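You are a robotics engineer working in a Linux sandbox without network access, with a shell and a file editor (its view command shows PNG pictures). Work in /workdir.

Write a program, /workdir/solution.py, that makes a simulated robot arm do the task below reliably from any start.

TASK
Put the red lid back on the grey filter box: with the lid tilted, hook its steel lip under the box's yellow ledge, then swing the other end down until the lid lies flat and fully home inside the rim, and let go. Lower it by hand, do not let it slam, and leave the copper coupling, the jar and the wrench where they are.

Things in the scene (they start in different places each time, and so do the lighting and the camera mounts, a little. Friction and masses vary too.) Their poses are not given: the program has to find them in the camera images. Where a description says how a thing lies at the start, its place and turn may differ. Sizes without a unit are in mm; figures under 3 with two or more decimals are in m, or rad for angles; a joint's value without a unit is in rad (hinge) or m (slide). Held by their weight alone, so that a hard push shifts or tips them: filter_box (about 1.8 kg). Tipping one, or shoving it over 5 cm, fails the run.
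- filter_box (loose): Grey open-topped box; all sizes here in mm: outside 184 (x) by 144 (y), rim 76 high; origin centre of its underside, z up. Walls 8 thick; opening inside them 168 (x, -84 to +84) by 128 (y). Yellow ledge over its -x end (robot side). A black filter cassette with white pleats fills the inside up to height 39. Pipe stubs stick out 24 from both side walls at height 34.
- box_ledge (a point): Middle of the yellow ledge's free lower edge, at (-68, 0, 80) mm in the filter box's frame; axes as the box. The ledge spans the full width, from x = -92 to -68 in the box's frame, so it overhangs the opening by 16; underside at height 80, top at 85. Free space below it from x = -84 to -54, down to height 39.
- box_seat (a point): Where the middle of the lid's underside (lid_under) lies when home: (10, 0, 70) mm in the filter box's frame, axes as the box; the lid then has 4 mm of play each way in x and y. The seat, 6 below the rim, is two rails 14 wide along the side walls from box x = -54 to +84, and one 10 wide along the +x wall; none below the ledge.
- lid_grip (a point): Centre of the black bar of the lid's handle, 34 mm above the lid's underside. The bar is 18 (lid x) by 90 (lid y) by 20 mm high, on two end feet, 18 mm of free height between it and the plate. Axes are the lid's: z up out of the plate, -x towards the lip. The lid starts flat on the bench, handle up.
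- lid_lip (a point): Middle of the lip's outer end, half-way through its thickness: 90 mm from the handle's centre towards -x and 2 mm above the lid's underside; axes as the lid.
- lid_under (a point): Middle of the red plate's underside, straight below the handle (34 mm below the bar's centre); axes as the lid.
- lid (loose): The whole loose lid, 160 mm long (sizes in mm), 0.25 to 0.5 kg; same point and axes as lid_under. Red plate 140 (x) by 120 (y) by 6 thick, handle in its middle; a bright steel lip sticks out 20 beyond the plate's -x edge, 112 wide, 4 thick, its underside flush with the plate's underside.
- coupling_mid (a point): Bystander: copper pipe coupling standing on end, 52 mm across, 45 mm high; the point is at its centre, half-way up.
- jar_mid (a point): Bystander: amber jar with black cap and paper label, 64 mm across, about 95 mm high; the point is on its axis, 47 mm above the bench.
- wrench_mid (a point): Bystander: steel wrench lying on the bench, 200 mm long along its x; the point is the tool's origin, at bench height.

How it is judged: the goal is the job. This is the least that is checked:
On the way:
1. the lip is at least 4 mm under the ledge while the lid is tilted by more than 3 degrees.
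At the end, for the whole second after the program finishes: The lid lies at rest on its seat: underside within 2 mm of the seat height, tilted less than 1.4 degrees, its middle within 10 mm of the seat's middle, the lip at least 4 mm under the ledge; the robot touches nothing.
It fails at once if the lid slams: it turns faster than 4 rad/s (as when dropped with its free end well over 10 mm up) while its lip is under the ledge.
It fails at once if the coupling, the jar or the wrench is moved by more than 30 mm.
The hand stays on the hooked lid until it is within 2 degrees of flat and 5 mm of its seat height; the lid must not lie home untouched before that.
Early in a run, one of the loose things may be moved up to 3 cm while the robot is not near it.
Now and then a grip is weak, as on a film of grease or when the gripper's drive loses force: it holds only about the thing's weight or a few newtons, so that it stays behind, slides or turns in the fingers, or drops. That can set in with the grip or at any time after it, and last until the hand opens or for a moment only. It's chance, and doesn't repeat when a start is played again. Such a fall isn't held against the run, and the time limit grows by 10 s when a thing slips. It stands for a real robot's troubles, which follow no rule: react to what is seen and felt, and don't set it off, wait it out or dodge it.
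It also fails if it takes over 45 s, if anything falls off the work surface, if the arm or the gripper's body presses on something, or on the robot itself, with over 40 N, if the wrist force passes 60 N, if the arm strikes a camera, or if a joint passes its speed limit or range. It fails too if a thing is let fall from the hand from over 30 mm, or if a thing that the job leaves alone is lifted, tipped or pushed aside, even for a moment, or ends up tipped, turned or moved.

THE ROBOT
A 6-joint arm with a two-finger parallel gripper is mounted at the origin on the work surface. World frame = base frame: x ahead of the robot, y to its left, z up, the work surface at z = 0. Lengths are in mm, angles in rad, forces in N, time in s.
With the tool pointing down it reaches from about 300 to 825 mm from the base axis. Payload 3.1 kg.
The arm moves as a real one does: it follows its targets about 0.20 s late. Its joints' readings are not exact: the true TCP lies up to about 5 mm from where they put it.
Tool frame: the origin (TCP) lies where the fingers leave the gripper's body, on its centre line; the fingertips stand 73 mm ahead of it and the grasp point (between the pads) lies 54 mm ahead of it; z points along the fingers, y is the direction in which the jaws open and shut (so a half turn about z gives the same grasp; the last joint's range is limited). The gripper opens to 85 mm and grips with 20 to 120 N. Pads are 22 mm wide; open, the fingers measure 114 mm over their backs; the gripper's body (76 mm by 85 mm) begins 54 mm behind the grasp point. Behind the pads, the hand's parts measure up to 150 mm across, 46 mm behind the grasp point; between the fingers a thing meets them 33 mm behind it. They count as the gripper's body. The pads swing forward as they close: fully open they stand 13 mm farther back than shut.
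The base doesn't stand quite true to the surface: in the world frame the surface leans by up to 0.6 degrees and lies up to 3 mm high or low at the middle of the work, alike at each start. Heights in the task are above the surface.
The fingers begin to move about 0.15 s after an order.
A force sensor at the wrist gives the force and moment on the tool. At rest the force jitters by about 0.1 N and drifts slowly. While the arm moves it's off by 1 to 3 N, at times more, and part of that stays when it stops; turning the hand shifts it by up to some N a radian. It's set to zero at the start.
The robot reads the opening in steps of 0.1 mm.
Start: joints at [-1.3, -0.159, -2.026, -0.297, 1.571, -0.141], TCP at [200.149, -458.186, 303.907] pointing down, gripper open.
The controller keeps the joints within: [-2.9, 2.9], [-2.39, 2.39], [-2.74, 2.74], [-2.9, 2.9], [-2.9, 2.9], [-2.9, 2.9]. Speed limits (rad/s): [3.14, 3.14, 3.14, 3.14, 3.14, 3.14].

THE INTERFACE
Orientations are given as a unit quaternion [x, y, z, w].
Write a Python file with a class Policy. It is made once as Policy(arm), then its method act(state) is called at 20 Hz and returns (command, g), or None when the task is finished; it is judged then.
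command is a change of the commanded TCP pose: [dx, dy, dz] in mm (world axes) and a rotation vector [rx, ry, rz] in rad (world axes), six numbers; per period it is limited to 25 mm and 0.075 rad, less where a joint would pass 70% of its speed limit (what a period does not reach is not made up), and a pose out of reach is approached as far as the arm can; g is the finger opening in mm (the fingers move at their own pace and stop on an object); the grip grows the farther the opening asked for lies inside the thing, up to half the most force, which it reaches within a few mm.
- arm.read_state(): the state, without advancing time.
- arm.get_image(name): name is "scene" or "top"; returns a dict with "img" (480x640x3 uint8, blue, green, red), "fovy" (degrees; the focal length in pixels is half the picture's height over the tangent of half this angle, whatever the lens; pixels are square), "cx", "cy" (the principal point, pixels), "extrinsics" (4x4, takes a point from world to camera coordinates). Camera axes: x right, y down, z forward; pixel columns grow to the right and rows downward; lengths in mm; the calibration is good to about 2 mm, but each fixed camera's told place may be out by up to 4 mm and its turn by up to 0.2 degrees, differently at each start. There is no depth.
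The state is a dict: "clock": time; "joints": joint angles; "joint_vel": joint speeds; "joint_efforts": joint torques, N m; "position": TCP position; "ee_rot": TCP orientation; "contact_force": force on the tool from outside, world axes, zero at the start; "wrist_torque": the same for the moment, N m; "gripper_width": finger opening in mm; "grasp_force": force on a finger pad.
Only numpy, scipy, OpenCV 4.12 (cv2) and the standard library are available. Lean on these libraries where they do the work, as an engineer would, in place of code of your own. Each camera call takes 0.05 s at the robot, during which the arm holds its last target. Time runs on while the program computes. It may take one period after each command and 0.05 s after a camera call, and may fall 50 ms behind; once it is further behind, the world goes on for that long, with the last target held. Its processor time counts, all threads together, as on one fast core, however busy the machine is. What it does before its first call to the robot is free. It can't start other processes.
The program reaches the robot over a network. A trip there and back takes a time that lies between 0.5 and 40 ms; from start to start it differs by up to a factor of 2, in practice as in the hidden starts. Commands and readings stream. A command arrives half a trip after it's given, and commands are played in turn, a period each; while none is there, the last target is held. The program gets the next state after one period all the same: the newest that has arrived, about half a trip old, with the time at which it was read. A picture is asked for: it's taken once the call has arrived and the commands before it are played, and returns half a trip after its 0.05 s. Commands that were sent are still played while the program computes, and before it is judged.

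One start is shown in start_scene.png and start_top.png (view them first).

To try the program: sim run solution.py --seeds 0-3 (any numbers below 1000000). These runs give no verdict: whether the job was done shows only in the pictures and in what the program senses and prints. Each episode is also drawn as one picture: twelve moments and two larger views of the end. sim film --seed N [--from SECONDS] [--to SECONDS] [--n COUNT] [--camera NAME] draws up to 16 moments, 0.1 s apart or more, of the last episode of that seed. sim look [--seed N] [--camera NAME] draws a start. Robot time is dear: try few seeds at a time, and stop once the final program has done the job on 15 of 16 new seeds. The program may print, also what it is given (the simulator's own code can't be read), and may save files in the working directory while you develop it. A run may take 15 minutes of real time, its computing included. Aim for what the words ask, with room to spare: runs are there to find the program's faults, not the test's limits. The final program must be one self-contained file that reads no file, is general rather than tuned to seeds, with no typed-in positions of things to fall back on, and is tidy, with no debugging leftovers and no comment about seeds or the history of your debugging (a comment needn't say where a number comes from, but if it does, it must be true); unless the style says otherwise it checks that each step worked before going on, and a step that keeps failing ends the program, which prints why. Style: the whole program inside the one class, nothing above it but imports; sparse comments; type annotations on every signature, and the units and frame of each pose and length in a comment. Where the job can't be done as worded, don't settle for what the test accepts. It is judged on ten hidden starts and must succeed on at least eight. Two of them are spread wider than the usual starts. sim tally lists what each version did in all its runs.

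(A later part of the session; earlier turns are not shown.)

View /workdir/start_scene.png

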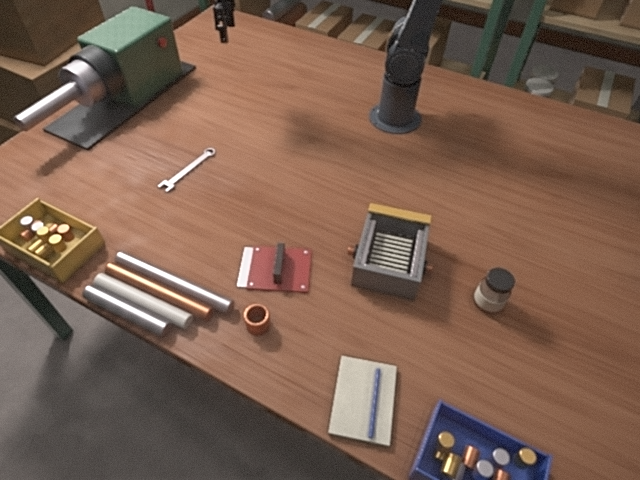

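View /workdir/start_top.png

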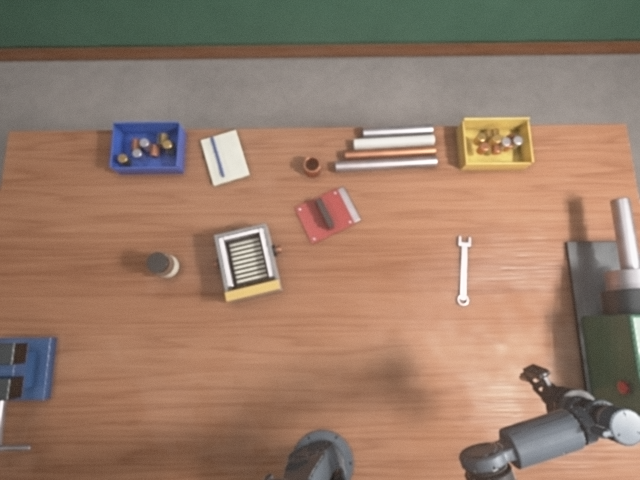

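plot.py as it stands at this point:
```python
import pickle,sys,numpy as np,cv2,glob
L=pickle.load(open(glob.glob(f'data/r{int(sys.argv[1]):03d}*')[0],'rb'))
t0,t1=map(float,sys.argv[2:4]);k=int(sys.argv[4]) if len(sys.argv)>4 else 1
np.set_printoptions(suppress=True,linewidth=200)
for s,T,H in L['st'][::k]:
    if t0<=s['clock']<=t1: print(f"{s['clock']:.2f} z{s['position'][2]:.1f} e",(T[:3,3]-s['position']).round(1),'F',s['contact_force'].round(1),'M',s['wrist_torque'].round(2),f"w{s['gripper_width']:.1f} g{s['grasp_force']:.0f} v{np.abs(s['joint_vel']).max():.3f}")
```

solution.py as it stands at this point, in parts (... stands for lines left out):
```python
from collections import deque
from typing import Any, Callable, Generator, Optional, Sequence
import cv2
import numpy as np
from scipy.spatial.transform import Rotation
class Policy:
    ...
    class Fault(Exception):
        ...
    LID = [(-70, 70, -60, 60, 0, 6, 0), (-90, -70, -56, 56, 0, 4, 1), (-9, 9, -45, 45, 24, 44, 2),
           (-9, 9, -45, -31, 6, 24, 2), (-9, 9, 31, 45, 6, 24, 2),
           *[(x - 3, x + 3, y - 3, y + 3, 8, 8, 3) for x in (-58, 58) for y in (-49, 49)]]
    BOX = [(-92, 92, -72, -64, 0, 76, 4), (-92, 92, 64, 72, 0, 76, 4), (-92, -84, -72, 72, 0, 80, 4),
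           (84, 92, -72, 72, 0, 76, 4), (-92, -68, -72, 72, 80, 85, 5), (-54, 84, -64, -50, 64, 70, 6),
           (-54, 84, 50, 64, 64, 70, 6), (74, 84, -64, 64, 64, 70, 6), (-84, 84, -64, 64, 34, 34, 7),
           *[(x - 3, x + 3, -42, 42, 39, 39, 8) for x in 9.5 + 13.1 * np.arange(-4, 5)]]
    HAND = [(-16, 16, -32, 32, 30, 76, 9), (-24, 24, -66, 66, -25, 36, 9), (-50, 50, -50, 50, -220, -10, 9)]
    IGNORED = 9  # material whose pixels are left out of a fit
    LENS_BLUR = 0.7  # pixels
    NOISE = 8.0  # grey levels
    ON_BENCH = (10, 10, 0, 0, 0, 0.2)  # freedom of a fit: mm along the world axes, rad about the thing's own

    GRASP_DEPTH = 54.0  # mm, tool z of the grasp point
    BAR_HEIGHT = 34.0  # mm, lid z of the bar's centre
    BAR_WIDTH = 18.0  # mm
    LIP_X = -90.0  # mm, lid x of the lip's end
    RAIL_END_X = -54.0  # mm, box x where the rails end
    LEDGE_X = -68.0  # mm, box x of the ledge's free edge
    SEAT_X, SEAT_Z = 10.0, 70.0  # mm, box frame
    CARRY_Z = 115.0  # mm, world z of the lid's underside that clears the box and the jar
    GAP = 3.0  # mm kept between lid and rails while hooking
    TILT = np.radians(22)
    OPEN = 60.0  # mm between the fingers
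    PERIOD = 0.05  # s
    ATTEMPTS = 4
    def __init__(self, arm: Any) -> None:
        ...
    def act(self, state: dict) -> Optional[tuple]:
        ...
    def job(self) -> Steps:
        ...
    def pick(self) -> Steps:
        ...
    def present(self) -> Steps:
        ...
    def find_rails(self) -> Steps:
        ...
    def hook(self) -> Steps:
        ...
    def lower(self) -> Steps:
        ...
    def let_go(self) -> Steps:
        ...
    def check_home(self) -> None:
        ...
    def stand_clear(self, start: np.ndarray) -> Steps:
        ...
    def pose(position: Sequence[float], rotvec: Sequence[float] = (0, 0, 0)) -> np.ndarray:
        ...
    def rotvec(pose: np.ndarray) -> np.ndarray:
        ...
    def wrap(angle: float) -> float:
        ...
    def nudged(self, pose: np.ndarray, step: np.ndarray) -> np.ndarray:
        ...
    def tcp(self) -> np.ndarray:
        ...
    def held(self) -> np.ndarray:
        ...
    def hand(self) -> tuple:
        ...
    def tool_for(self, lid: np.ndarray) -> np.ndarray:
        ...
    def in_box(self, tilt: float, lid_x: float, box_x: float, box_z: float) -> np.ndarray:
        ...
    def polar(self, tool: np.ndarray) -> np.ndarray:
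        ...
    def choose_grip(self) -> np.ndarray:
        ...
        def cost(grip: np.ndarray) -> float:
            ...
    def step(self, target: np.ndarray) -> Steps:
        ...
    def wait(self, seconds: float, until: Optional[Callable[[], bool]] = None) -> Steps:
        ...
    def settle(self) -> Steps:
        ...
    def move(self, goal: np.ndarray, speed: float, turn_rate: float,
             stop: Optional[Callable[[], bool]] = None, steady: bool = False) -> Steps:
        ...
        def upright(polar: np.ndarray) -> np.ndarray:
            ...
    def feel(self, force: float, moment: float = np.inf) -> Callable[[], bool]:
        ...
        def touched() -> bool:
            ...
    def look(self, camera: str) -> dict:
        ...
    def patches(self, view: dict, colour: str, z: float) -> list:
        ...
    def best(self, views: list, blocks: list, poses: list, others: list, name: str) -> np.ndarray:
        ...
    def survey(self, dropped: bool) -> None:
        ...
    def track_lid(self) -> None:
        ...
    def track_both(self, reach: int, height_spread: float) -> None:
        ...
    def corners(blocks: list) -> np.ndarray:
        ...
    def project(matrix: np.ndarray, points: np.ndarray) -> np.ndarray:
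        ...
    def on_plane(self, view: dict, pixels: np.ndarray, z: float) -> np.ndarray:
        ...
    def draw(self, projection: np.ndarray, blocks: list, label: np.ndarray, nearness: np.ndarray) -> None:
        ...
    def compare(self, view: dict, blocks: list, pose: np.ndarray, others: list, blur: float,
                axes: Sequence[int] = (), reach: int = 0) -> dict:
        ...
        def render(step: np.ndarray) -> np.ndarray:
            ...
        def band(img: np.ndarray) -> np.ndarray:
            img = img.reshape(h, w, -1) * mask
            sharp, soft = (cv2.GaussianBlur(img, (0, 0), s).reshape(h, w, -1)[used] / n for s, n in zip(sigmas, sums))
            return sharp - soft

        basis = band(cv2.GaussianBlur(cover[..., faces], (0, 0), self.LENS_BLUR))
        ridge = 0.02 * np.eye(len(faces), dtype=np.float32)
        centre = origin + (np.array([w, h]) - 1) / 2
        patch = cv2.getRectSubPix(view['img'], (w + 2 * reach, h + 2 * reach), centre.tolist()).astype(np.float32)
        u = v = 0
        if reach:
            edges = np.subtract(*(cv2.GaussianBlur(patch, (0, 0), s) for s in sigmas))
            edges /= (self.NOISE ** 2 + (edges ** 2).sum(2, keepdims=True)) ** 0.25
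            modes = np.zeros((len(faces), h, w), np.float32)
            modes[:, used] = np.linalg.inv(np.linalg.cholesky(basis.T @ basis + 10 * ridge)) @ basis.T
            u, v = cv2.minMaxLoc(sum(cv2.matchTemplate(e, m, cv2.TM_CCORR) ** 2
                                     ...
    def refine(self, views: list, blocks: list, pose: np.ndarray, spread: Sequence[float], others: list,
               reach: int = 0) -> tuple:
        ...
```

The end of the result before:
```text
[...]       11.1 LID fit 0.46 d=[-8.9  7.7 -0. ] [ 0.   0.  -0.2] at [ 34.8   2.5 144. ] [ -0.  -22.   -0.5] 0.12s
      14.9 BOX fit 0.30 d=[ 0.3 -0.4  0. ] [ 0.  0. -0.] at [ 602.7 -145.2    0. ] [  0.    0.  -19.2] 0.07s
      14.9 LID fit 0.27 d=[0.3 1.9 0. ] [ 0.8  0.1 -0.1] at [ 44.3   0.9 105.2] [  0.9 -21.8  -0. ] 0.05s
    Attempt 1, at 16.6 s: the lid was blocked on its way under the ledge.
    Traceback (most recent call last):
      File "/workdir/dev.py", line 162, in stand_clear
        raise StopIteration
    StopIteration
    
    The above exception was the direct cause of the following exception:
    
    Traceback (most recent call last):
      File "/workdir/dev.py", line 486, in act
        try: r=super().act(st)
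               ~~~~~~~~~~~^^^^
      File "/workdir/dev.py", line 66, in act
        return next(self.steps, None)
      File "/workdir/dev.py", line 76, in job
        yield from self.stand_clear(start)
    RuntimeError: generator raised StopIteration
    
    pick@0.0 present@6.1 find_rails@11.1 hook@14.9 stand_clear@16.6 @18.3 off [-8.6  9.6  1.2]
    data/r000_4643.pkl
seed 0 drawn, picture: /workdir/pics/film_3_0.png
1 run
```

```bash
cd /workdir; python3 plot.py 0 0 12 3; python3 plot.py 0 12 17; cat > shots.py <<'E'
import pickle,sys,numpy as np,cv2,glob
from solution import Policy
p=Policy(None);o=[]
for k in sys.argv[1:]:
  L=pickle.load(open(glob.glob(f'data/r{int(k):03d}*')[0],'rb'))
  for t,nm,views,pose,spread,others,reach,(X,f) in L['fits']:
    if nm!='LID': continue
    for v in views:
        c=p.project(v['P'],X[:,3]);z=3;n=75
        A=np.array([[z,0,z*(n-c[0])],[0,z,z*(n-c[1])],[0,0,1]])
        im=cv2.warpAffine(v['img'],A[:2],(2*n*z,2*n*z),flags=cv2.INTER_CUBIC)
        lab=np.zeros(im.shape[:2],np.uint8);near=np.zeros(im.shape[:2],np.float32)
        for b,Y in [*others,(p.LID,X)]:p.draw(A@v['P']@Y,b,lab,near)
        lab[(lab>24)&(lab<28)]=24
        e=(lab!=np.roll(lab,1,0))|(lab!=np.roll(lab,1,1));im[e]=im[e]*.55+np.array([0,255,0])*.45
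        cv2.putText(im,f'{k} {t:.1f} {f:.2f}',(5,20),0,.7,(255,255,255),2);o.append(im)
while len(o)%4:o.append(o[0]*0)
cv2.imwrite('m.png',np.vstack([np.hstack(o[i:i+4]) for i in range(0,len(o),4)]))
E
python3 shots.py 0
```

View /workdir/pics/film_3_0.png

View /workdir/m.png

```text
0.00 z298.6 e [ 1.7  0.5 -0.2] F [0. 0. 0.] M [-0. -0.  0.] w85.4 g0 v0.002
0.50 z298.7 e [17.3  5.1 -2.2] F [-0.2 -0.1  0. ] M [-0. -0. -0.] w85.4 g0 v0.004
0.65 z300.0 e [42.6 14.6 -7.4] F [-1.3  1.   0.1] M [ 0.03  0.07 -0.  ] w68.6 g0 v0.215
0.80 z299.5 e [ 65.8  29.1 -12.6] F [-2.  -0.1 -0.4] M [-0.01  0.07 -0.  ] w60.1 g0 v0.404
0.95 z295.0 e [ 78.7  43.6 -14.5] F [-2.8 -1.1 -0.8] M [-0.02  0.09  0.01] w60.1 g0 v0.603
1.10 z289.1 e [ 79.4  55.4 -15.1] F [-2.9 -0.5 -0.4] M [-0.01  0.12  0.02] w60.1 g0 v0.697
1.25 z282.9 e [ 75.3  65.5 -15.3] F [-4.4 -0.6 -0.1] M [-0.03  0.15  0.03] w60.1 g0 v0.721
1.40 z276.5 e [ 69.2  74.7 -15.3] F [-5.1 -0.  -0.6] M [-0.04  0.16  0.04] w60.1 g0 v0.724
1.55 z270.1 e [ 61.7  83.1 -15.3] F [-6.2 -1.4  0.2] M [-0.07  0.19  0.05] w60.1 g0 v0.725
1.70 z263.7 e [ 53.3  90.7 -15.4] F [-6.7 -3.1 -0.2] M [-0.11  0.23  0.05] w60.1 g0 v0.726
1.85 z257.3 e [ 43.9  97.4 -15.4] F [-6.6 -4.8 -0.6] M [-0.15  0.24  0.07] w60.1 g0 v0.726
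2.00 z250.9 e [ 33.7 103.1 -15.4] F [-7.4 -5.9  0.2] M [-0.2   0.26  0.09] w60.1 g0 v0.725
2.15 z244.5 e [ 22.8 107.7 -15.5] F [-8.3 -6.2 -0.6] M [-0.24  0.25  0.09] w60.1 g0 v0.725
2.30 z238.1 e [ 11.4 111.1 -15.5] F [-7.4 -7.1  0.8] M [-0.28  0.25  0.1 ] w60.1 g0 v0.725
2.45 z231.7 e [ -0.6 113.2 -15.5] F [-7.1 -8.5 -0.5] M [-0.32  0.22  0.11] w60.1 g0 v0.725
2.60 z225.3 e [-12.8 114.  -15.5] F [ -6.7 -11.5  -0.3] M [-0.36  0.19  0.12] w60.1 g0 v0.725
2.75 z218.9 e [-23.1 107.1 -14.9] F [ -4.5 -10.2  -1.5] M [-0.39  0.17  0.12] w60.1 g0 v0.725
2.90 z212.6 e [-24.6  82.  -12.5] F [ -3.9 -12.7   0.3] M [-0.4   0.14  0.12] w60.1 g0 v0.693
3.05 z207.6 e [-15.2  45.4  -9.4] F [-5.3 -9.8  0.8] M [-0.14  0.22  0.13] w60.1 g0 v0.425
3.20 z204.3 e [-4.4 16.8 -6.3] F [ -3.7 -12.7  -0.4] M [-0.4   0.13  0.13] w60.1 g0 v0.251
3.35 z203.5 e [-0.5  4.7 -5.5] F [ -3.1 -13.   -0.1] M [-0.42  0.11  0.12] w60.1 g0 v0.069
3.50 z203.3 e [-0.5  2.7 -5.3] F [ -2.8 -12.7  -0.3] M [-0.44  0.1   0.13] w60.1 g0 v0.018
3.65 z203.2 e [ 0.2  0.4 -1.6] F [ -2.9 -12.9  -0.3] M [-0.45  0.1   0.12] w60.1 g0 v0.006
3.87 z202.9 e [  1.1   3.5 -16.1] F [ -2.9 -12.9  -0. ] M [-0.46  0.11  0.11] w60.1 g0 v0.048
4.02 z196.9 e [  2.4   7.9 -39.5] F [ -3.1 -12.5   0.7] M [-0.46  0.12  0.12] w60.1 g0 v0.217
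4.17 z178.8 e [  1.4   8.3 -46. ] F [ -2.8 -13.9   0.5] M [-0.43  0.1   0.13] w60.1 g0 v0.402
4.32 z152.2 e [  0.1   4.9 -29.2] F [ -2.6 -12.7  -0.3] M [-0.43  0.11  0.11] w60.1 g0 v0.382
4.47 z132.6 e [ -0.4   1.4 -13.9] F [ -2.8 -12.2  -1.1] M [-0.42  0.1   0.11] w60.1 g0 v0.198
4.62 z124.6 e [ -1.1  -0.1 -16.6] F [ -2.9 -12.9  -0. ] M [-0.43  0.11  0.1 ] w60.1 g0 v0.120
4.77 z117.2 e [ -1.8  -0.7 -22. ] F [ -3.1 -13.4   0.6] M [-0.42  0.09  0.12] w60.1 g0 v0.173
4.92 z104.1 e [ -0.8  -0.3 -15.4] F [ -2.6 -12.8   0. ] M [-0.44  0.1   0.11] w60.1 g0 v0.185
5.07 z94.0 e [-0.4 -0.1 -6. ] F [ -2.7 -13.1  -0.7] M [-0.44  0.09  0.12] w60.1 g0 v0.116
5.22 z89.6 e [-0.3 -0.1 -1.6] F [ -2.7 -13.1   0. ] M [-0.42  0.11  0.11] w60.1 g0 v0.039
5.37 z88.6 e [-0.3 -0.1 -0.6] F [ -2.7 -12.8   0. ] M [-0.43  0.11  0.13] w60.1 g0 v0.009
5.52 z88.3 e [0.  0.  0.2] F [ -2.9 -12.9   0.1] M [-0.44  0.1   0.12] w60.1 g0 v0.002
5.67 z88.2 e [0.1 0.  0.3] F [ -2.7 -12.8   0.1] M [-0.43  0.1   0.11] w49.3 g0 v0.001
5.82 z88.1 e [0.1 0.  0.4] F [ -2.7 -12.8   0. ] M [-0.44  0.1   0.12] w26.8 g0 v0.001
5.97 z88.3 e [-0.   0.   0.2] F [ -3.  -13.1   1.8] M [-0.58  0.47  0.11] w17.0 g60 v0.007
6.12 z88.3 e [0.  0.  1.2] F [ -2.5 -12.9   2.1] M [-0.57  0.37  0.1 ] w17.0 g61 v0.002
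6.27 z88.3 e [ 0.   0.  10.6] F [ -2.5 -13.    2.2] M [-0.57  0.36  0.11] w17.0 g61 v0.001
6.42 z88.4 e [ 1.1  0.5 29.2] F [ -3.2 -12.7  -4. ] M [-0.43  0.12  0.11] w17.0 g60 v0.187
6.57 z100.4 e [ 2.2  1.  45.5] F [ -3.4 -13.3  -3.4] M [-0.41  0.1   0.12] w17.0 g60 v0.294
6.72 z121.1 e [ 3.2  1.5 52.9] F [ -2.4 -13.3  -3. ] M [-0.43  0.13  0.13] w17.0 g60 v0.436
6.87 z149.2 e [ 2.4  1.1 43.5] F [ -2.6 -12.8  -1.7] M [-0.41  0.1   0.11] w17.0 g60 v0.455
7.02 z173.1 e [ 2.2  1.  29. ] F [ -2.9 -13.   -2.2] M [-0.44  0.1   0.12] w17.0 g60 v0.349
7.17 z189.4 e [ 3.2 -1.2 13.9] F [ -2.8 -12.3  -1.9] M [-0.43  0.12  0.11] w17.0 g60 v0.202
7.32 z198.4 e [  7.2 -10.2   5.3] F [ -2.7 -12.7  -2.6] M [-0.43  0.12  0.12] w17.0 g60 v0.111
7.47 z201.0 e [ 13.4 -22.    3.5] F [ -3.6 -11.9  -2.8] M [-0.39  0.14  0.13] w17.0 g60 v0.346
7.62 z202.0 e [ 18.  -32.2   3.6] F [ -4.1 -12.   -3.3] M [-0.36  0.15  0.14] w17.0 g60 v0.622
7.77 z202.9 e [ 19.2 -37.6   3.7] F [ -5.3 -11.4  -2.7] M [-0.36  0.15  0.13] w17.0 g60 v0.851
7.92 z204.0 e [ 18.2 -39.5   3.8] F [-5.9 -9.7 -1.8] M [-0.36  0.15  0.14] w17.0 g60 v0.927
8.07 z205.1 e [ 16.7 -40.4   3.8] F [-6.9 -9.4 -2.7] M [-0.35  0.17  0.13] w17.0 g60 v0.941
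8.22 z206.2 e [ 15.1 -41.    3.8] F [-7.7 -8.7 -2.3] M [-0.33  0.16  0.14] w17.0 g60 v0.939
8.37 z207.2 e [ 13.3 -40.4   3.9] F [-8.1 -9.4 -2.7] M [-0.34  0.16  0.13] w17.0 g60 v0.936
8.52 z209.4 e [ 11.1 -41.1   2.8] F [-8.5 -6.1 -2.4] M [-0.32  0.17  0.13] w17.0 g60 v0.938
8.67 z213.0 e [  8.  -41.6   0.3] F [-7.4 -6.4 -2.7] M [-0.29  0.16  0.12] w17.0 g60 v0.943
8.82 z213.9 e [  6.4 -41.8   0.5] F [-7.5 -4.1 -3.3] M [-0.29  0.2   0.11] w17.0 g60 v0.949
8.97 z215.0 e [  4.7 -42.    0.5] F [-7.6 -4.3 -1.3] M [-0.27  0.19  0.1 ] w17.0 g60 v0.960
9.12 z216.0 e [  3.  -42.1   0.6] F [-6.9 -2.7 -1.6] M [-0.27  0.22  0.09] w17.0 g60 v0.975
9.27 z217.1 e [  1.2 -42.2   0.6] F [-4.8 -1.5 -2.3] M [-0.26  0.23  0.08] w17.0 g60 v0.990
9.42 z218.2 e [ -0.5 -42.1   0.7] F [-4.4 -0.6 -1.3] M [-0.24  0.26  0.05] w17.0 g60 v1.005
9.57 z219.6 e [ -2.2 -42.1   0.4] F [-2.7 -0.5 -2.1] M [-0.23  0.29  0.04] w17.0 g60 v1.017
9.72 z222.8 e [ -4.1 -42.6  -1.7] F [-2.8  0.1 -2.6] M [-0.18  0.3   0.03] w17.0 g60 v1.026
9.87 z226.9 e [ -6.  -42.3  -4.8] F [-1.   0.2 -1.5] M [-0.15  0.3   0.01] w17.0 g60 v1.032
10.02 z228.2 e [ -7.6 -42.1  -4.9] F [ 0.1  1.1 -2.9] M [-0.1   0.34  0.  ] w17.0 g60 v1.030
10.17 z229.3 e [ -8.8 -39.3  -5. ] F [ 1.1  0.8 -2. ] M [-0.05  0.34 -0.  ] w17.0 g60 v1.026
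10.32 z230.3 e [ -8.1 -30.2  -5.4] F [ 2.5 -1.8 -1.7] M [-0.03  0.34 -0.02] w17.0 g60 v0.906
10.47 z231.2 e [ -5.9 -17.6  -6. ] F [ 3.9 -1.4 -1.6] M [ 0.01  0.32 -0.02] w17.0 g60 v0.655
10.62 z231.9 e [-2.7 -3.3 -6.6] F [ 4.1 -3.  -1.5] M [ 0.05  0.33 -0.02] w17.0 g60 v0.364
10.77 z230.9 e [-1.   2.2 -5.6] F [ 3.7 -2.4 -1. ] M [0.09 0.3  0.  ] w17.0 g60 v0.117
10.92 z227.6 e [-0.3  1.3 -2.3] F [ 4.3 -2.6 -1.5] M [ 0.1   0.33 -0.  ] w17.0 g60 v0.029
11.07 z225.9 e [ 0.1  1.3 -0.6] F [ 4.1 -2.6 -1.5] M [ 0.06  0.3  -0.01] w17.0 g60 v0.009
11.46 z224.9 e [ 1.5 -0.9 -3.3] F [ 4.1 -2.6 -1.4] M [ 0.08  0.31 -0.01] w17.0 g60 v0.007
11.61 z222.8 e [  4.5  -3.  -11.3] F [ 3.8 -2.6 -0.8] M [ 0.09  0.29 -0.01] w17.0 g60 v0.078
11.76 z214.1 e [  7.   -5.  -12.7] F [ 3.7 -2.8 -0.8] M [ 0.08  0.32 -0.04] w17.0 g60 v0.191
11.91 z204.8 e [ 4.6 -4.9 -7.5] F [ 4.5 -2.5 -1. ] M [0.07 0.28 0.  ] w17.0 g60 v0.190
12.01 z200.3 e [ 2.2 -4.2 -3. ] F [ 4.  -2.8 -2. ] M [ 0.07  0.31 -0.01] w17.0 g60 v0.136
12.06 z198.7 e [ 1.4 -3.9 -1.4] F [ 4.1 -2.1 -1.9] M [0.08 0.31 0.01] w17.0 g60 v0.098
12.11 z197.7 e [ 0.8 -3.7 -0.4] F [ 4.1 -2.4 -1.6] M [ 0.07  0.31 -0.  ] w17.0 g60 v0.065
12.16 z197.2 e [ 0.4 -3.4  0.1] F [ 4.1 -2.2 -1.7] M [0.08 0.3  0.01] w17.0 g60 v0.040
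12.21 z197.0 e [ 0.1 -2.9  0.4] F [ 3.9 -2.6 -1.3] M [ 0.06  0.3  -0.  ] w17.0 g60 v0.024
12.26 z196.8 e [ 0.  -2.5  0.5] F [ 3.9 -2.1 -1.4] M [ 0.06  0.32 -0.01] w17.0 g60 v0.015
12.31 z196.8 e [-0.1 -2.2  0.5] F [ 3.9 -2.3 -1.3] M [ 0.08  0.3  -0.01] w17.0 g60 v0.009
12.36 z196.7 e [-0.  -0.  -0.5] F [ 4.  -2.2 -1.5] M [ 0.07  0.32 -0.01] w17.0 g60 v0.007
12.41 z196.7 e [-0.   0.1 -0.9] F [ 3.7 -2.2 -1.4] M [ 0.07  0.31 -0.  ] w17.0 g60 v0.005
12.46 z196.7 e [-0.   0.3 -1.4] F [ 3.8 -2.2 -1.3] M [ 0.08  0.32 -0.  ] w17.0 g60 v0.005
12.51 z196.6 e [-0.   0.4 -1.8] F [ 4.  -2.1 -1.3] M [ 0.07  0.31 -0.02] w17.0 g60 v0.011
12.56 z196.3 e [-0.   0.4 -2. ] F [ 4.  -2.1 -1.3] M [ 0.08  0.31 -0.  ] w17.0 g60 v0.016
12.61 z196.0 e [-0.   0.5 -2.2] F [ 3.9 -2.1 -1.3] M [0.08 0.3  0.  ] w17.0 g60 v0.020
12.66 z195.6 e [-0.   0.5 -2.3] F [ 4.1 -2.4 -1.2] M [ 0.08  0.31 -0.  ] w17.0 g60 v0.021
12.71 z195.2 e [-0.1  0.5 -2.4] F [ 4.  -2.5 -1.2] M [0.07 0.31 0.  ] w17.0 g60 v0.024
12.76 z194.8 e [-0.1  0.6 -2.4] F [ 3.9 -2.3 -1.2] M [ 0.08  0.31 -0.01] w17.0 g60 v0.024
12.81 z194.4 e [-0.1  0.6 -2.5] F [ 4.1 -2.1 -1.3] M [ 0.07  0.3  -0.01] w17.0 g60 v0.026
12.86 z193.9 e [-0.2  0.6 -2.5] F [ 3.9 -2.4 -1.4] M [0.08 0.31 0.  ] w17.0 g60 v0.026
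12.91 z193.5 e [-0.2  0.6 -2.6] F [ 4.  -2.5 -1.4] M [ 0.08  0.3  -0.01] w17.0 g60 v0.027
12.96 z193.1 e [-0.2  0.6 -2.7] F [ 4.1 -2.5 -1.1] M [ 0.07  0.3  -0.01] w17.0 g60 v0.025
13.01 z192.6 e [-0.3  0.6 -2.7] F [ 4.2 -2.6 -1.2] M [ 0.07  0.3  -0.02] w17.0 g60 v0.026
13.06 z192.2 e [-0.3  0.6 -2.8] F [ 4.1 -2.4 -1.2] M [ 0.07  0.3  -0.02] w17.0 g60 v0.027
13.11 z191.7 e [-0.3  0.6 -2.8] F [ 4.1 -2.3 -1.3] M [0.07 0.3  0.  ] w17.0 g60 v0.025
13.16 z191.3 e [-0.4  0.7 -2.9] F [ 4.1 -2.4 -1.2] M [ 0.07  0.31 -0.01] w17.0 g60 v0.026
13.21 z190.9 e [-0.4  0.7 -2.9] F [ 4.1 -2.5 -1.2] M [ 0.08  0.3  -0.01] w17.0 g60 v0.027
13.26 z190.4 e [-0.4  0.7 -2.9] F [ 4.  -2.4 -1.3] M [ 0.07  0.31 -0.01] w17.0 g60 v0.027
13.31 z190.0 e [-0.5  0.7 -3. ] F [ 4.  -2.5 -1.4] M [ 0.07  0.3  -0.02] w17.0 g60 v0.026
13.36 z189.5 e [-0.5  0.7 -3. ] F [ 4.  -2.5 -1.3] M [ 0.07  0.3  -0.  ] w17.0 g60 v0.027
13.41 z189.1 e [-0.5  0.7 -3.1] F [ 4.  -2.4 -1.3] M [ 0.07  0.31 -0.01] w17.0 g60 v0.027
13.46 z188.6 e [-0.6  0.7 -3.1] F [ 3.8 -2.3 -1.1] M [ 0.07  0.31 -0.  ] w17.0 g60 v0.026
13.51 z188.2 e [-0.6  0.7 -3.2] F [ 3.8 -2.2 -1.3] M [ 0.08  0.31 -0.01] w17.0 g60 v0.026
13.56 z187.7 e [-0.6  0.7 -3.2] F [ 3.9 -2.4 -1.3] M [ 0.07  0.31 -0.01] w17.0 g60 v0.026
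13.61 z187.3 e [-0.6  0.7 -3.2] F [ 4.  -2.4 -1.3] M [ 0.07  0.31 -0.01] w17.0 g60 v0.026
13.66 z186.8 e [-0.7  0.7 -3.3] F [ 4.  -2.6 -1.3] M [ 0.08  0.3  -0.02] w17.0 g60 v0.027
13.71 z186.4 e [-0.7  0.7 -3.3] F [ 3.9 -2.5 -1.3] M [ 0.06  0.31 -0.02] w17.0 g60 v0.027
13.76 z185.9 e [-0.7  0.7 -3.3] F [ 4.1 -2.5 -1.3] M [ 0.08  0.31 -0.01] w17.0 g60 v0.026
13.81 z185.5 e [-0.7  0.7 -3.4] F [ 3.8 -2.5 -1.2] M [0.08 0.3  0.  ] w17.0 g60 v0.026
13.86 z185.0 e [-0.8  0.7 -3.4] F [ 3.8 -2.4 -1.2] M [ 0.08  0.3  -0.02] w17.0 g60 v0.027
13.91 z184.7 e [-0.8  0.8 -3.6] F [ 3.7 -2.4 -0.2] M [ 0.14  0.35 -0.  ] w17.0 g60 v0.032
13.96 z184.5 e [-0.9  0.8 -3.9] F [ 3.2 -2.4  0.9] M [0.17 0.37 0.01] w17.0 g60 v0.031
14.01 z184.2 e [-0.9  0.7 -2.5] F [ 3.6 -2.7  2.3] M [0.16 0.3  0.01] w17.0 g60 v0.038
14.06 z183.9 e [-0.9  0.6 -0.1] F [ 3.8 -2.8  3.6] M [ 0.16  0.26 -0.  ] w17.0 g60 v0.033
14.11 z183.7 e [-0.9  0.5  2.3] F [ 3.8 -3.   5.2] M [ 0.15  0.26 -0.01] w17.0 g61 v0.032
14.16 z183.6 e [-0.8  0.6  3.4] F [ 3.9 -2.7  5.3] M [0.15 0.26 0.02] w17.0 g61 v0.039
14.21 z183.6 e [-0.8  0.7  3.4] F [ 4.1 -2.8  5.8] M [0.14 0.25 0.03] w17.0 g61 v0.027
14.26 z183.6 e [-0.8  0.8  3.4] F [ 4.1 -2.9  5.6] M [0.12 0.23 0.02] w17.0 g61 v0.020
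14.31 z183.5 e [-0.7  0.8  3.5] F [ 5.4 -2.5  6.5] M [ 0.17 -0.05  0.  ] w17.0 g61 v0.072
14.36 z183.5 e [-0.4  0.9  3.6] F [ 5.1 -2.8  5.1] M [ 0.16  0.01 -0.01] w17.0 g60 v0.067
14.41 z183.6 e [-0.2  0.9  3.5] F [ 5.2 -2.4  3.7] M [ 0.24  0.04 -0.02] w17.0 g60 v0.055
14.46 z183.7 e [-0.   0.9  3.4] F [ 4.7 -2.3  2.2] M [ 0.28  0.12 -0.01] w17.0 g60 v0.040
14.51 z183.7 e [0.3 0.9 3.3] F [ 4.3 -2.3  2. ] M [ 0.25  0.19 -0.02] w17.0 g60 v0.027
14.56 z183.9 e [0.4 0.9 3.2] F [ 4.5 -2.3  0.9] M [ 0.24  0.17 -0.01] w17.0 g60 v0.018
14.61 z184.1 e [0.5 0.9 2.9] F [ 4.2 -2.3  0.2] M [ 0.2   0.22 -0.02] w17.0 g60 v0.014
14.66 z184.3 e [0.6 1.  2.7] F [ 4.  -2.3 -0.7] M [ 0.14  0.29 -0.  ] w17.0 g60 v0.012
14.71 z184.6 e [0.6 1.1 2.5] F [ 4.  -2.4 -1.1] M [ 0.1   0.31 -0.01] w17.0 g60 v0.011
14.76 z184.8 e [0.6 1.1 2.2] F [ 4.  -2.4 -1.4] M [ 0.08  0.31 -0.  ] w17.0 g60 v0.009
14.81 z185.1 e [0.6 1.1 2. ] F [ 4.2 -2.3 -1.3] M [ 0.08  0.31 -0.01] w17.0 g60 v0.009
14.86 z185.4 e [0.6 1.1 1.7] F [ 3.9 -2.6 -1.5] M [ 0.06  0.31 -0.03] w17.0 g60 v0.008
14.91 z185.6 e [-0.3  0.1  0. ] F [ 3.9 -2.5 -1.5] M [ 0.07  0.3  -0.01] w17.0 g60 v0.006
15.11 z186.1 e [-0.9  0.4 -0.4] F [ 4.  -2.4 -1.5] M [ 0.07  0.3  -0.01] w17.0 g60 v0.003
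15.16 z186.1 e [-1.8  0.7 -0.4] F [ 3.9 -2.4 -1.5] M [ 0.08  0.31 -0.01] w17.0 g60 v0.003
15.21 z186.3 e [-2.9  1.2 -0.4] F [ 3.9 -2.5 -1.5] M [ 0.09  0.31 -0.01] w17.0 g60 v0.007
15.26 z186.6 e [-4.4  1.7 -0.6] F [ 4.  -2.3 -1.7] M [0.1  0.31 0.01] w17.0 g60 v0.014
15.31 z187.1 e [-6.   2.5 -0.9] F [ 4.1 -2.5 -1.3] M [ 0.05  0.26 -0.  ] w17.0 g60 v0.035
15.36 z187.0 e [-7.3  3.1 -0.6] F [ 4.4 -2.8 -1.4] M [ 0.05  0.27 -0.01] w17.0 g60 v0.061
15.41 z186.5 e [-7.9  3.5  0. ] F [ 4.2 -2.9 -1.1] M [ 0.05  0.3  -0.01] w17.0 g60 v0.081
15.46 z186.1 e [-8.   3.5  0.6] F [ 4.3 -2.3 -1.4] M [ 0.06  0.3  -0.02] w17.0 g60 v0.103
15.51 z186.4 e [-7.8  3.1  0.5] F [ 4.1 -2.6 -1.6] M [ 0.09  0.3  -0.01] w17.0 g60 v0.111
15.56 z186.9 e [-7.2  2.7 -0. ] F [ 4.2 -2.9 -1.4] M [ 0.08  0.3  -0.01] w17.0 g60 v0.114
15.61 z187.3 e [-6.3  2.2 -0.3] F [ 4.4 -2.6 -1.4] M [ 0.08  0.31 -0.01] w17.0 g60 v0.112
15.66 z187.5 e [-5.2  1.7 -0.5] F [ 4.6 -2.6 -1.7] M [0.1  0.31 0.  ] w17.0 g60 v0.102
15.71 z187.7 e [-4.1  1.2 -0.8] F [ 4.3 -2.4 -1.1] M [0.09 0.31 0.  ] w17.0 g60 v0.088
15.76 z187.9 e [-3.5  0.8 -1.1] F [ 4.4 -2.4 -1.5] M [ 0.09  0.31 -0.  ] w17.0 g60 v0.069
15.81 z188.0 e [-3.3  0.6 -1.5] F [ 4.  -2.4 -1.4] M [ 0.1   0.32 -0.  ] w17.0 g60 v0.052
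15.86 z188.1 e [-3.4  0.7 -1.9] F [ 4.1 -2.4 -1.6] M [ 0.1   0.32 -0.01] w17.0 g60 v0.041
15.91 z188.1 e [-3.8  0.8 -2.3] F [ 4.2 -2.2 -1.6] M [ 0.08  0.3  -0.01] w17.0 g60 v0.037
15.96 z188.0 e [-4.5  1.  -2.7] F [ 4.2 -2.3 -1.5] M [ 0.09  0.29 -0.01] w17.0 g60 v0.040
16.01 z187.9 e [-5.2  1.3 -3.2] F [ 4.  -2.4 -1.2] M [0.09 0.3  0.  ] w17.0 g60 v0.047
16.06 z187.6 e [-6.1  1.6 -3.6] F [ 4.4 -2.6 -1.4] M [ 0.09  0.3  -0.  ] w17.0 g60 v0.057
16.11 z187.3 e [-7.   1.9 -4. ] F [ 4.2 -2.5 -1.3] M [ 0.09  0.29 -0.01] w17.0 g60 v0.067
16.16 z186.9 e [-7.9  2.2 -4.4] F [ 4.2 -2.5 -1.4] M [0.07 0.29 0.  ] w17.0 g60 v0.079
16.21 z186.4 e [-8.6  2.4 -4.7] F [ 4.3 -2.8 -1.6] M [ 0.08  0.3  -0.01] w17.0 g60 v0.092
16.26 z185.9 e [-9.   2.5 -4.9] F [ 4.4 -2.7 -1. ] M [ 0.12  0.25 -0.02] w17.0 g60 v0.102
16.31 z185.6 e [-9.2  2.5 -5.3] F [ 4.5 -3.   0.3] M [ 0.15  0.19 -0.02] w17.0 g60 v0.110
16.36 z185.4 e [-9.1  2.4 -5.7] F [ 4.9 -3.1  1.3] M [ 0.16  0.13 -0.04] w17.0 g60 v0.117
16.41 z185.2 e [-8.7  2.3 -5.9] F [ 4.6 -3.2  2.9] M [ 0.22  0.05 -0.05] w17.0 g60 v0.116
16.46 z185.0 e [-8.1  2.  -6.1] F [ 5.  -3.2  4.4] M [ 0.26 -0.03 -0.06] w17.0 g60 v0.111
16.51 z184.7 e [-7.5  1.8 -6.2] F [ 5.5 -3.   5.9] M [ 0.28 -0.12 -0.09] w17.0 g61 v0.104
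16.56 z184.5 e [-6.2  1.3 -6. ] F [ 5.5 -3.5  7.3] M [ 0.32 -0.21 -0.11] w17.0 g61 v0.094
16.61 z184.2 e [-5.   0.9 -5.7] F [ 4.1 -1.8  7.8] M [0.6  0.31 0.11] w17.0 g61 v0.099
16.66 z182.7 e [-3.4  0.3 -4.2] F [ 1.6 -2.2  8.2] M [0.65 0.67 0.06] w17.0 g61 v0.081
16.71 z182.4 e [-2.6 -0.1 -3.9] F [ 2.  -1.8  8.4] M [0.63 0.57 0.09] w17.0 g61 v0.046
16.76 z181.7 e [-1.9 -0.2 -3.2] F [ 4.  -2.7  2.2] M [-0.04  0.09 -0.02] w20.5 g0 v0.054
16.81 z180.2 e [-1.  -0.5 -1.7] F [ 3.7 -2.4  0.7] M [ 0.03  0.15 -0.01] w27.8 g0 v0.029
16.86 z180.4 e [-0.9 -0.7 -1.9] F [ 4.3 -2.5  2.1] M [ 0.02  0.09 -0.  ] w35.2 g0 v0.027
16.91 z180.3 e [-1.3 -0.5 -0.5] F [ 4.2 -2.6  1.4] M [ 0.02  0.11 -0.  ] w42.8 g0 v0.009
16.96 z180.2 e [-2.1 -0.1  2.1] F [ 4.1 -2.6  1.4] M [ 0.02  0.11 -0.02] w50.2 g0 v0.007
```

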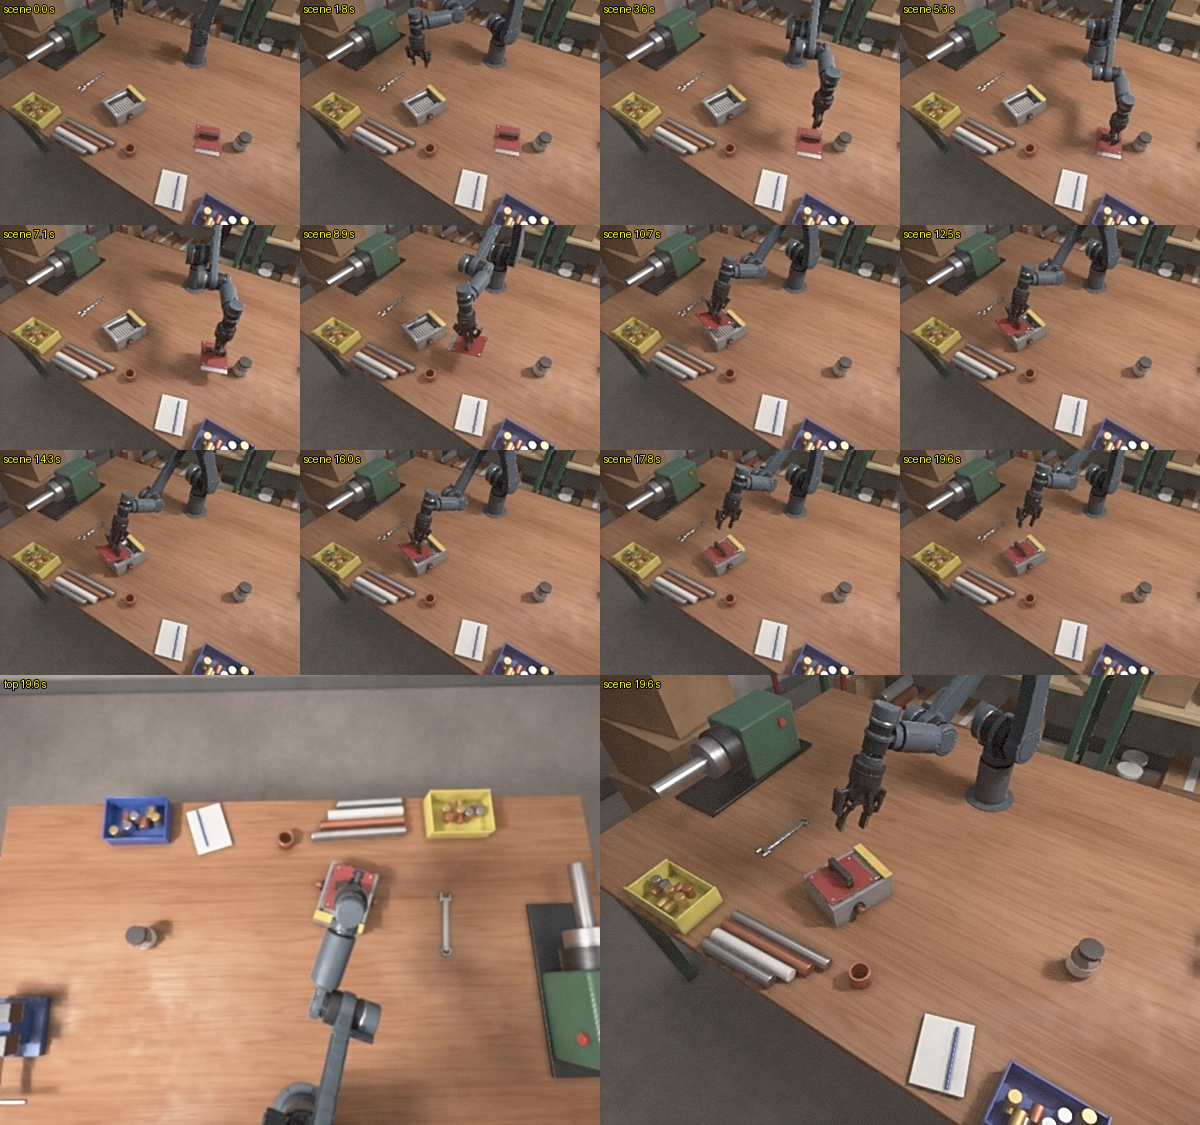

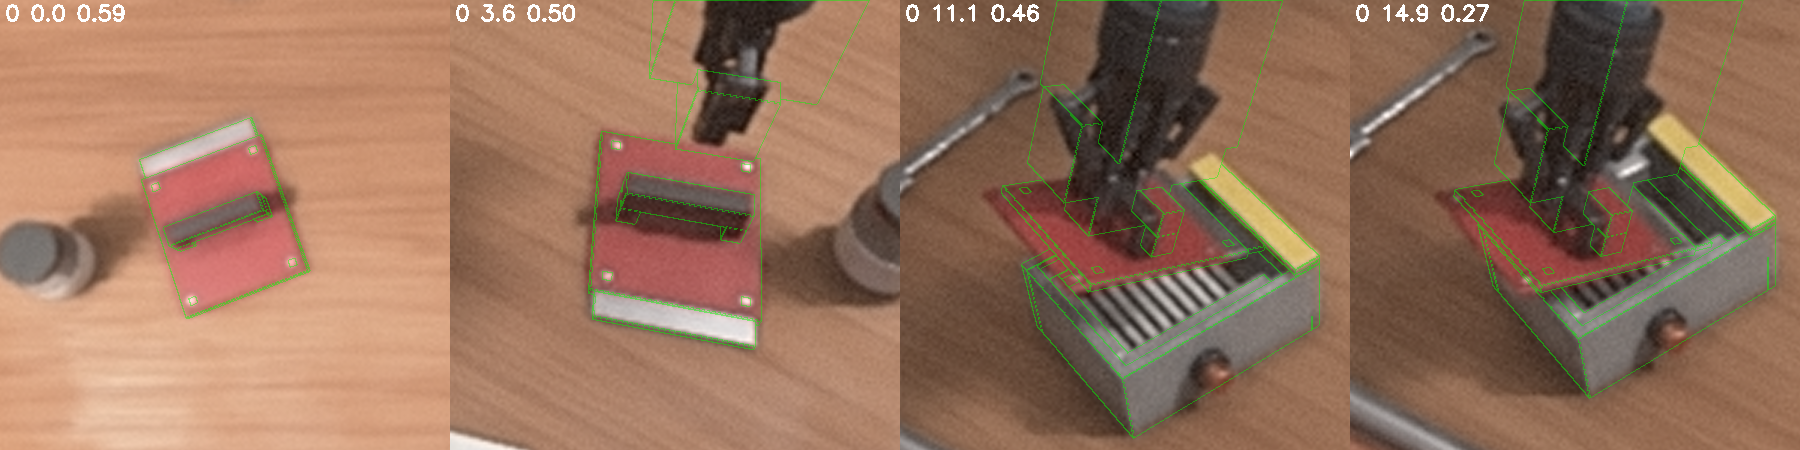

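```bash
cd /workdir; export OPENBLAS_NUM_THREADS=1; python3 - <<'E'
s=open('solution.py').read()
s=s.replace("centre.tolist()).astype(np.float32)\n","centre.tolist()) @ self.CHANNELS\n")
s=s.replace("    NOISE = 8.0  # grey levels\n","    NOISE = 8.0  # grey levels\n    CHANNELS = np.float32([[0.4, 0.4, 0.4], [-1.6, 0, 1.6], [-1.2, 2.4, -1.2]]).T  # brightness counts less than colour\n")
s=s.replace("""            modes = np.zeros((len(faces), h, w), np.float32)
            modes[:, used] = np.linalg.inv(np.linalg.cholesky(basis.T @ basis + 10 * ridge)) @ basis.T
""","""            own = basis[:, np.isin((faces - 1) // 3, [block[6] for block in blocks])].T
            modes = np.zeros((len(own), h, w), np.float32)
            modes[:, used] = np.linalg.inv(np.linalg.cholesky(own @ own.T + np.eye(len(own)))) @ own
""")
open('solution.py','w').write(s)
E
cat > refit.py <<'E'
import pickle,sys,numpy as np,cv2,glob
from solution import Policy
np.set_printoptions(suppress=True,linewidth=200)
p=Policy(None);rng=np.random.default_rng(0)
L=pickle.load(open(glob.glob(f'data/r000*')[0],'rb'))
F=[]
for t,nm,views,pose,spread,others,reach,(X,f) in L['fits']:
    if t>14 and nm=='LID': pose=p.pose((8.6,-9.6,0))@pose; others=[others[0],(p.HAND,p.pose((8.6,-9.6,0))@others[1][1])]
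    for k in range(4):
        P=p.pose((*(rng.normal(0,5,2)*(k>0)),0))@pose
        r=p.refine(views,getattr(p,nm),P,spread,others,12)
        print(round(t,1),nm,round(r[1],2),(r[0]-pose)[:3,3].round(1),np.degrees(p.rotvec(np.linalg.inv(pose)@r[0])).round(1))
    F.append((t,nm,views,pose,spread,others,reach,r))
L['fits']=F;pickle.dump(L,open('data/r999_0.pkl','wb'))
S=p.pose((0,0,0),(0,0,-1.159))@p.pose((0,0,0),(np.pi,0,0))
from scipy.spatial.transform import Rotation as R
T0=p.pose((0,0,0),R.from_quat(L['st'][0][0]['ee_rot']).as_rotvec())
print(p.rotvec(T0@np.linalg.inv(S)))
for s,T,H in L['st']:
    if 3.3<s['clock']<3.65 or 5.3<s['clock']<5.9: print(s['clock'],p.rotvec(T@np.linalg.inv(p.pose((0,0,0),R.from_quat(s['ee_rot']).as_rotvec()))).round(4),T[:3,3]-s['position'])
E
python3 refit.py; python3 shots.py 999; rm data/r999*
```

View /workdir/m.png

```text
0.0 BOX 0.62 [-5.9  0.6  0. ] [ 0.   0.  -0.2]
0.0 BOX 0.62 [-5.9  0.6  0. ] [ 0.   0.  -0.2]
0.0 BOX 0.62 [-5.9  0.6  0. ] [ 0.   0.  -0.2]
0.0 BOX 0.6 [-5.8  0.6  0. ] [ 0.   0.  -0.3]
0.0 BOX 0.59 [-10.   -2.2   0. ] [0.  0.  0.3]
0.0 BOX 0.59 [-9.9 -2.   0. ] [0.  0.  0.3]
0.0 BOX 0.59 [-10.   -2.4   0. ] [0.  0.  0.3]
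0.0 BOX 0.59 [-10.   -2.3   0. ] [0.  0.  0.3]
0.0 LID 0.58 [-0.7 -1.4  0. ] [0.  0.  0.2]
0.0 LID 0.58 [-0.8 -1.3  0. ] [0.  0.  0.1]
0.0 LID 0.58 [-0.8 -1.3  0. ] [0.  0.  0.1]
0.0 LID 0.58 [-0.7 -1.4  0. ] [0.  0.  0.1]
3.6 LID 0.53 [ 8.4 14.6  0. ] [0.  0.  0.1]
3.6 LID 0.53 [ 8.4 14.6  0. ] [0.  0.  0.1]
3.6 LID 0.53 [ 8.3 14.6  0. ] [0.  0.  0.1]
3.6 LID 0.53 [ 8.4 14.7  0. ] [0.  0.  0.1]
11.1 BOX 0.49 [0.1 0.2 0. ] [0.  0.  0.3]
11.1 BOX 0.48 [0.2 0.3 0. ] [0.  0.  0.5]
11.1 BOX 0.48 [0.2 0.3 0. ] [0.  0.  0.4]
11.1 BOX 0.48 [0.3 0.7 0. ] [0.  0.  0.4]
11.1 LID 0.54 [ 1.9 -1.1 -0.4] [ 0.1 -0.  -0.3]
11.1 LID 0.54 [ 2.1 -1.  -0.1] [ 0.1 -0.  -0.2]
11.1 LID 0.54 [ 2.2 -0.7 -0. ] [ 0.2 -0.  -0.3]
11.1 LID 0.54 [ 2.2 -1.1 -0.1] [ 0.  -0.  -0.2]
14.9 BOX 0.32 [ 0.1 -0.1  0. ] [ 0.   0.  -0.3]
14.9 BOX 0.32 [0.2 0.1 0. ] [ 0.   0.  -0.2]
14.9 BOX 0.32 [0.1 0.2 0. ] [ 0.   0.  -0.3]
14.9 BOX 0.33 [ 0.1 -0.   0. ] [ 0.   0.  -0.3]
14.9 LID 0.46 [4.6 1.4 0. ] [-0.1 -0.   0.2]
14.9 LID 0.45 [5.1 1.8 0. ] [-0.  -0.   0.3]
14.9 LID 0.46 [4.7 1.6 0. ] [-0.  -0.   0.2]
14.9 LID 0.46 [4.7 1.4 0. ] [-0.1  0.   0.2]
[ 0.01433838  0.00183267 -0.00132728]
3.35 [-0.0161 -0.0039  0.0096] [-0.48117343  4.68654558 -5.47158135]
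3.4 [-0.0163 -0.0034  0.0049] [-0.32397988  3.50938947 -5.38582095]
3.45 [-0.0164 -0.0031  0.0023] [-0.36388414  2.96019503 -5.3003724 ]
3.5 [-0.0165 -0.0029  0.0009] [-0.4862427   2.73318789 -5.25799107]
3.55 [-0.0166 -0.0027  0.0001] [-0.62725142  2.64861412 -5.23568966]
3.6 [-0.0159 -0.0023 -0.0003] [-0.78295029  2.73112446 -5.21224733]
5.3167 [ 0.001   0.0014 -0.0009] [-0.33274136 -0.11957881 -0.8237903 ]
5.3667 [ 0.001   0.0015 -0.0009] [-0.33635507 -0.12287376 -0.63075138]
5.4167 [ 0. -0.  0.] [0. 0. 0.]
5.4667 [ 0. -0.  0.] [0.01639487 0.00833329 0.09725882]
5.5167 [ 0.     -0.0001  0.    ] [0.03322567 0.0146226  0.17305559]
5.5667 [ 0.0001 -0.0001 -0.    ] [0.05623655 0.01601699 0.23785217]
5.6167 [ 0.0001 -0.0001  0.    ] [0.05528154 0.0197399  0.25867585]
5.6667 [ 0.0001 -0.0002  0.    ] [0.06245755 0.02189045 0.28862449]
5.7167 [ 0.0001 -0.0003  0.    ] [0.09015113 0.04577465 0.35618368]
5.7667 [ 0.0001 -0.0003  0.    ] [0.09992601 0.04261957 0.37317052]
5.8167 [ 0.0002 -0.0003  0.    ] [0.10487739 0.0430193  0.3836923 ]
5.8667 [ 0.0001 -0.0004  0.    ] [0.13192469 0.01462609 0.39286333]
```

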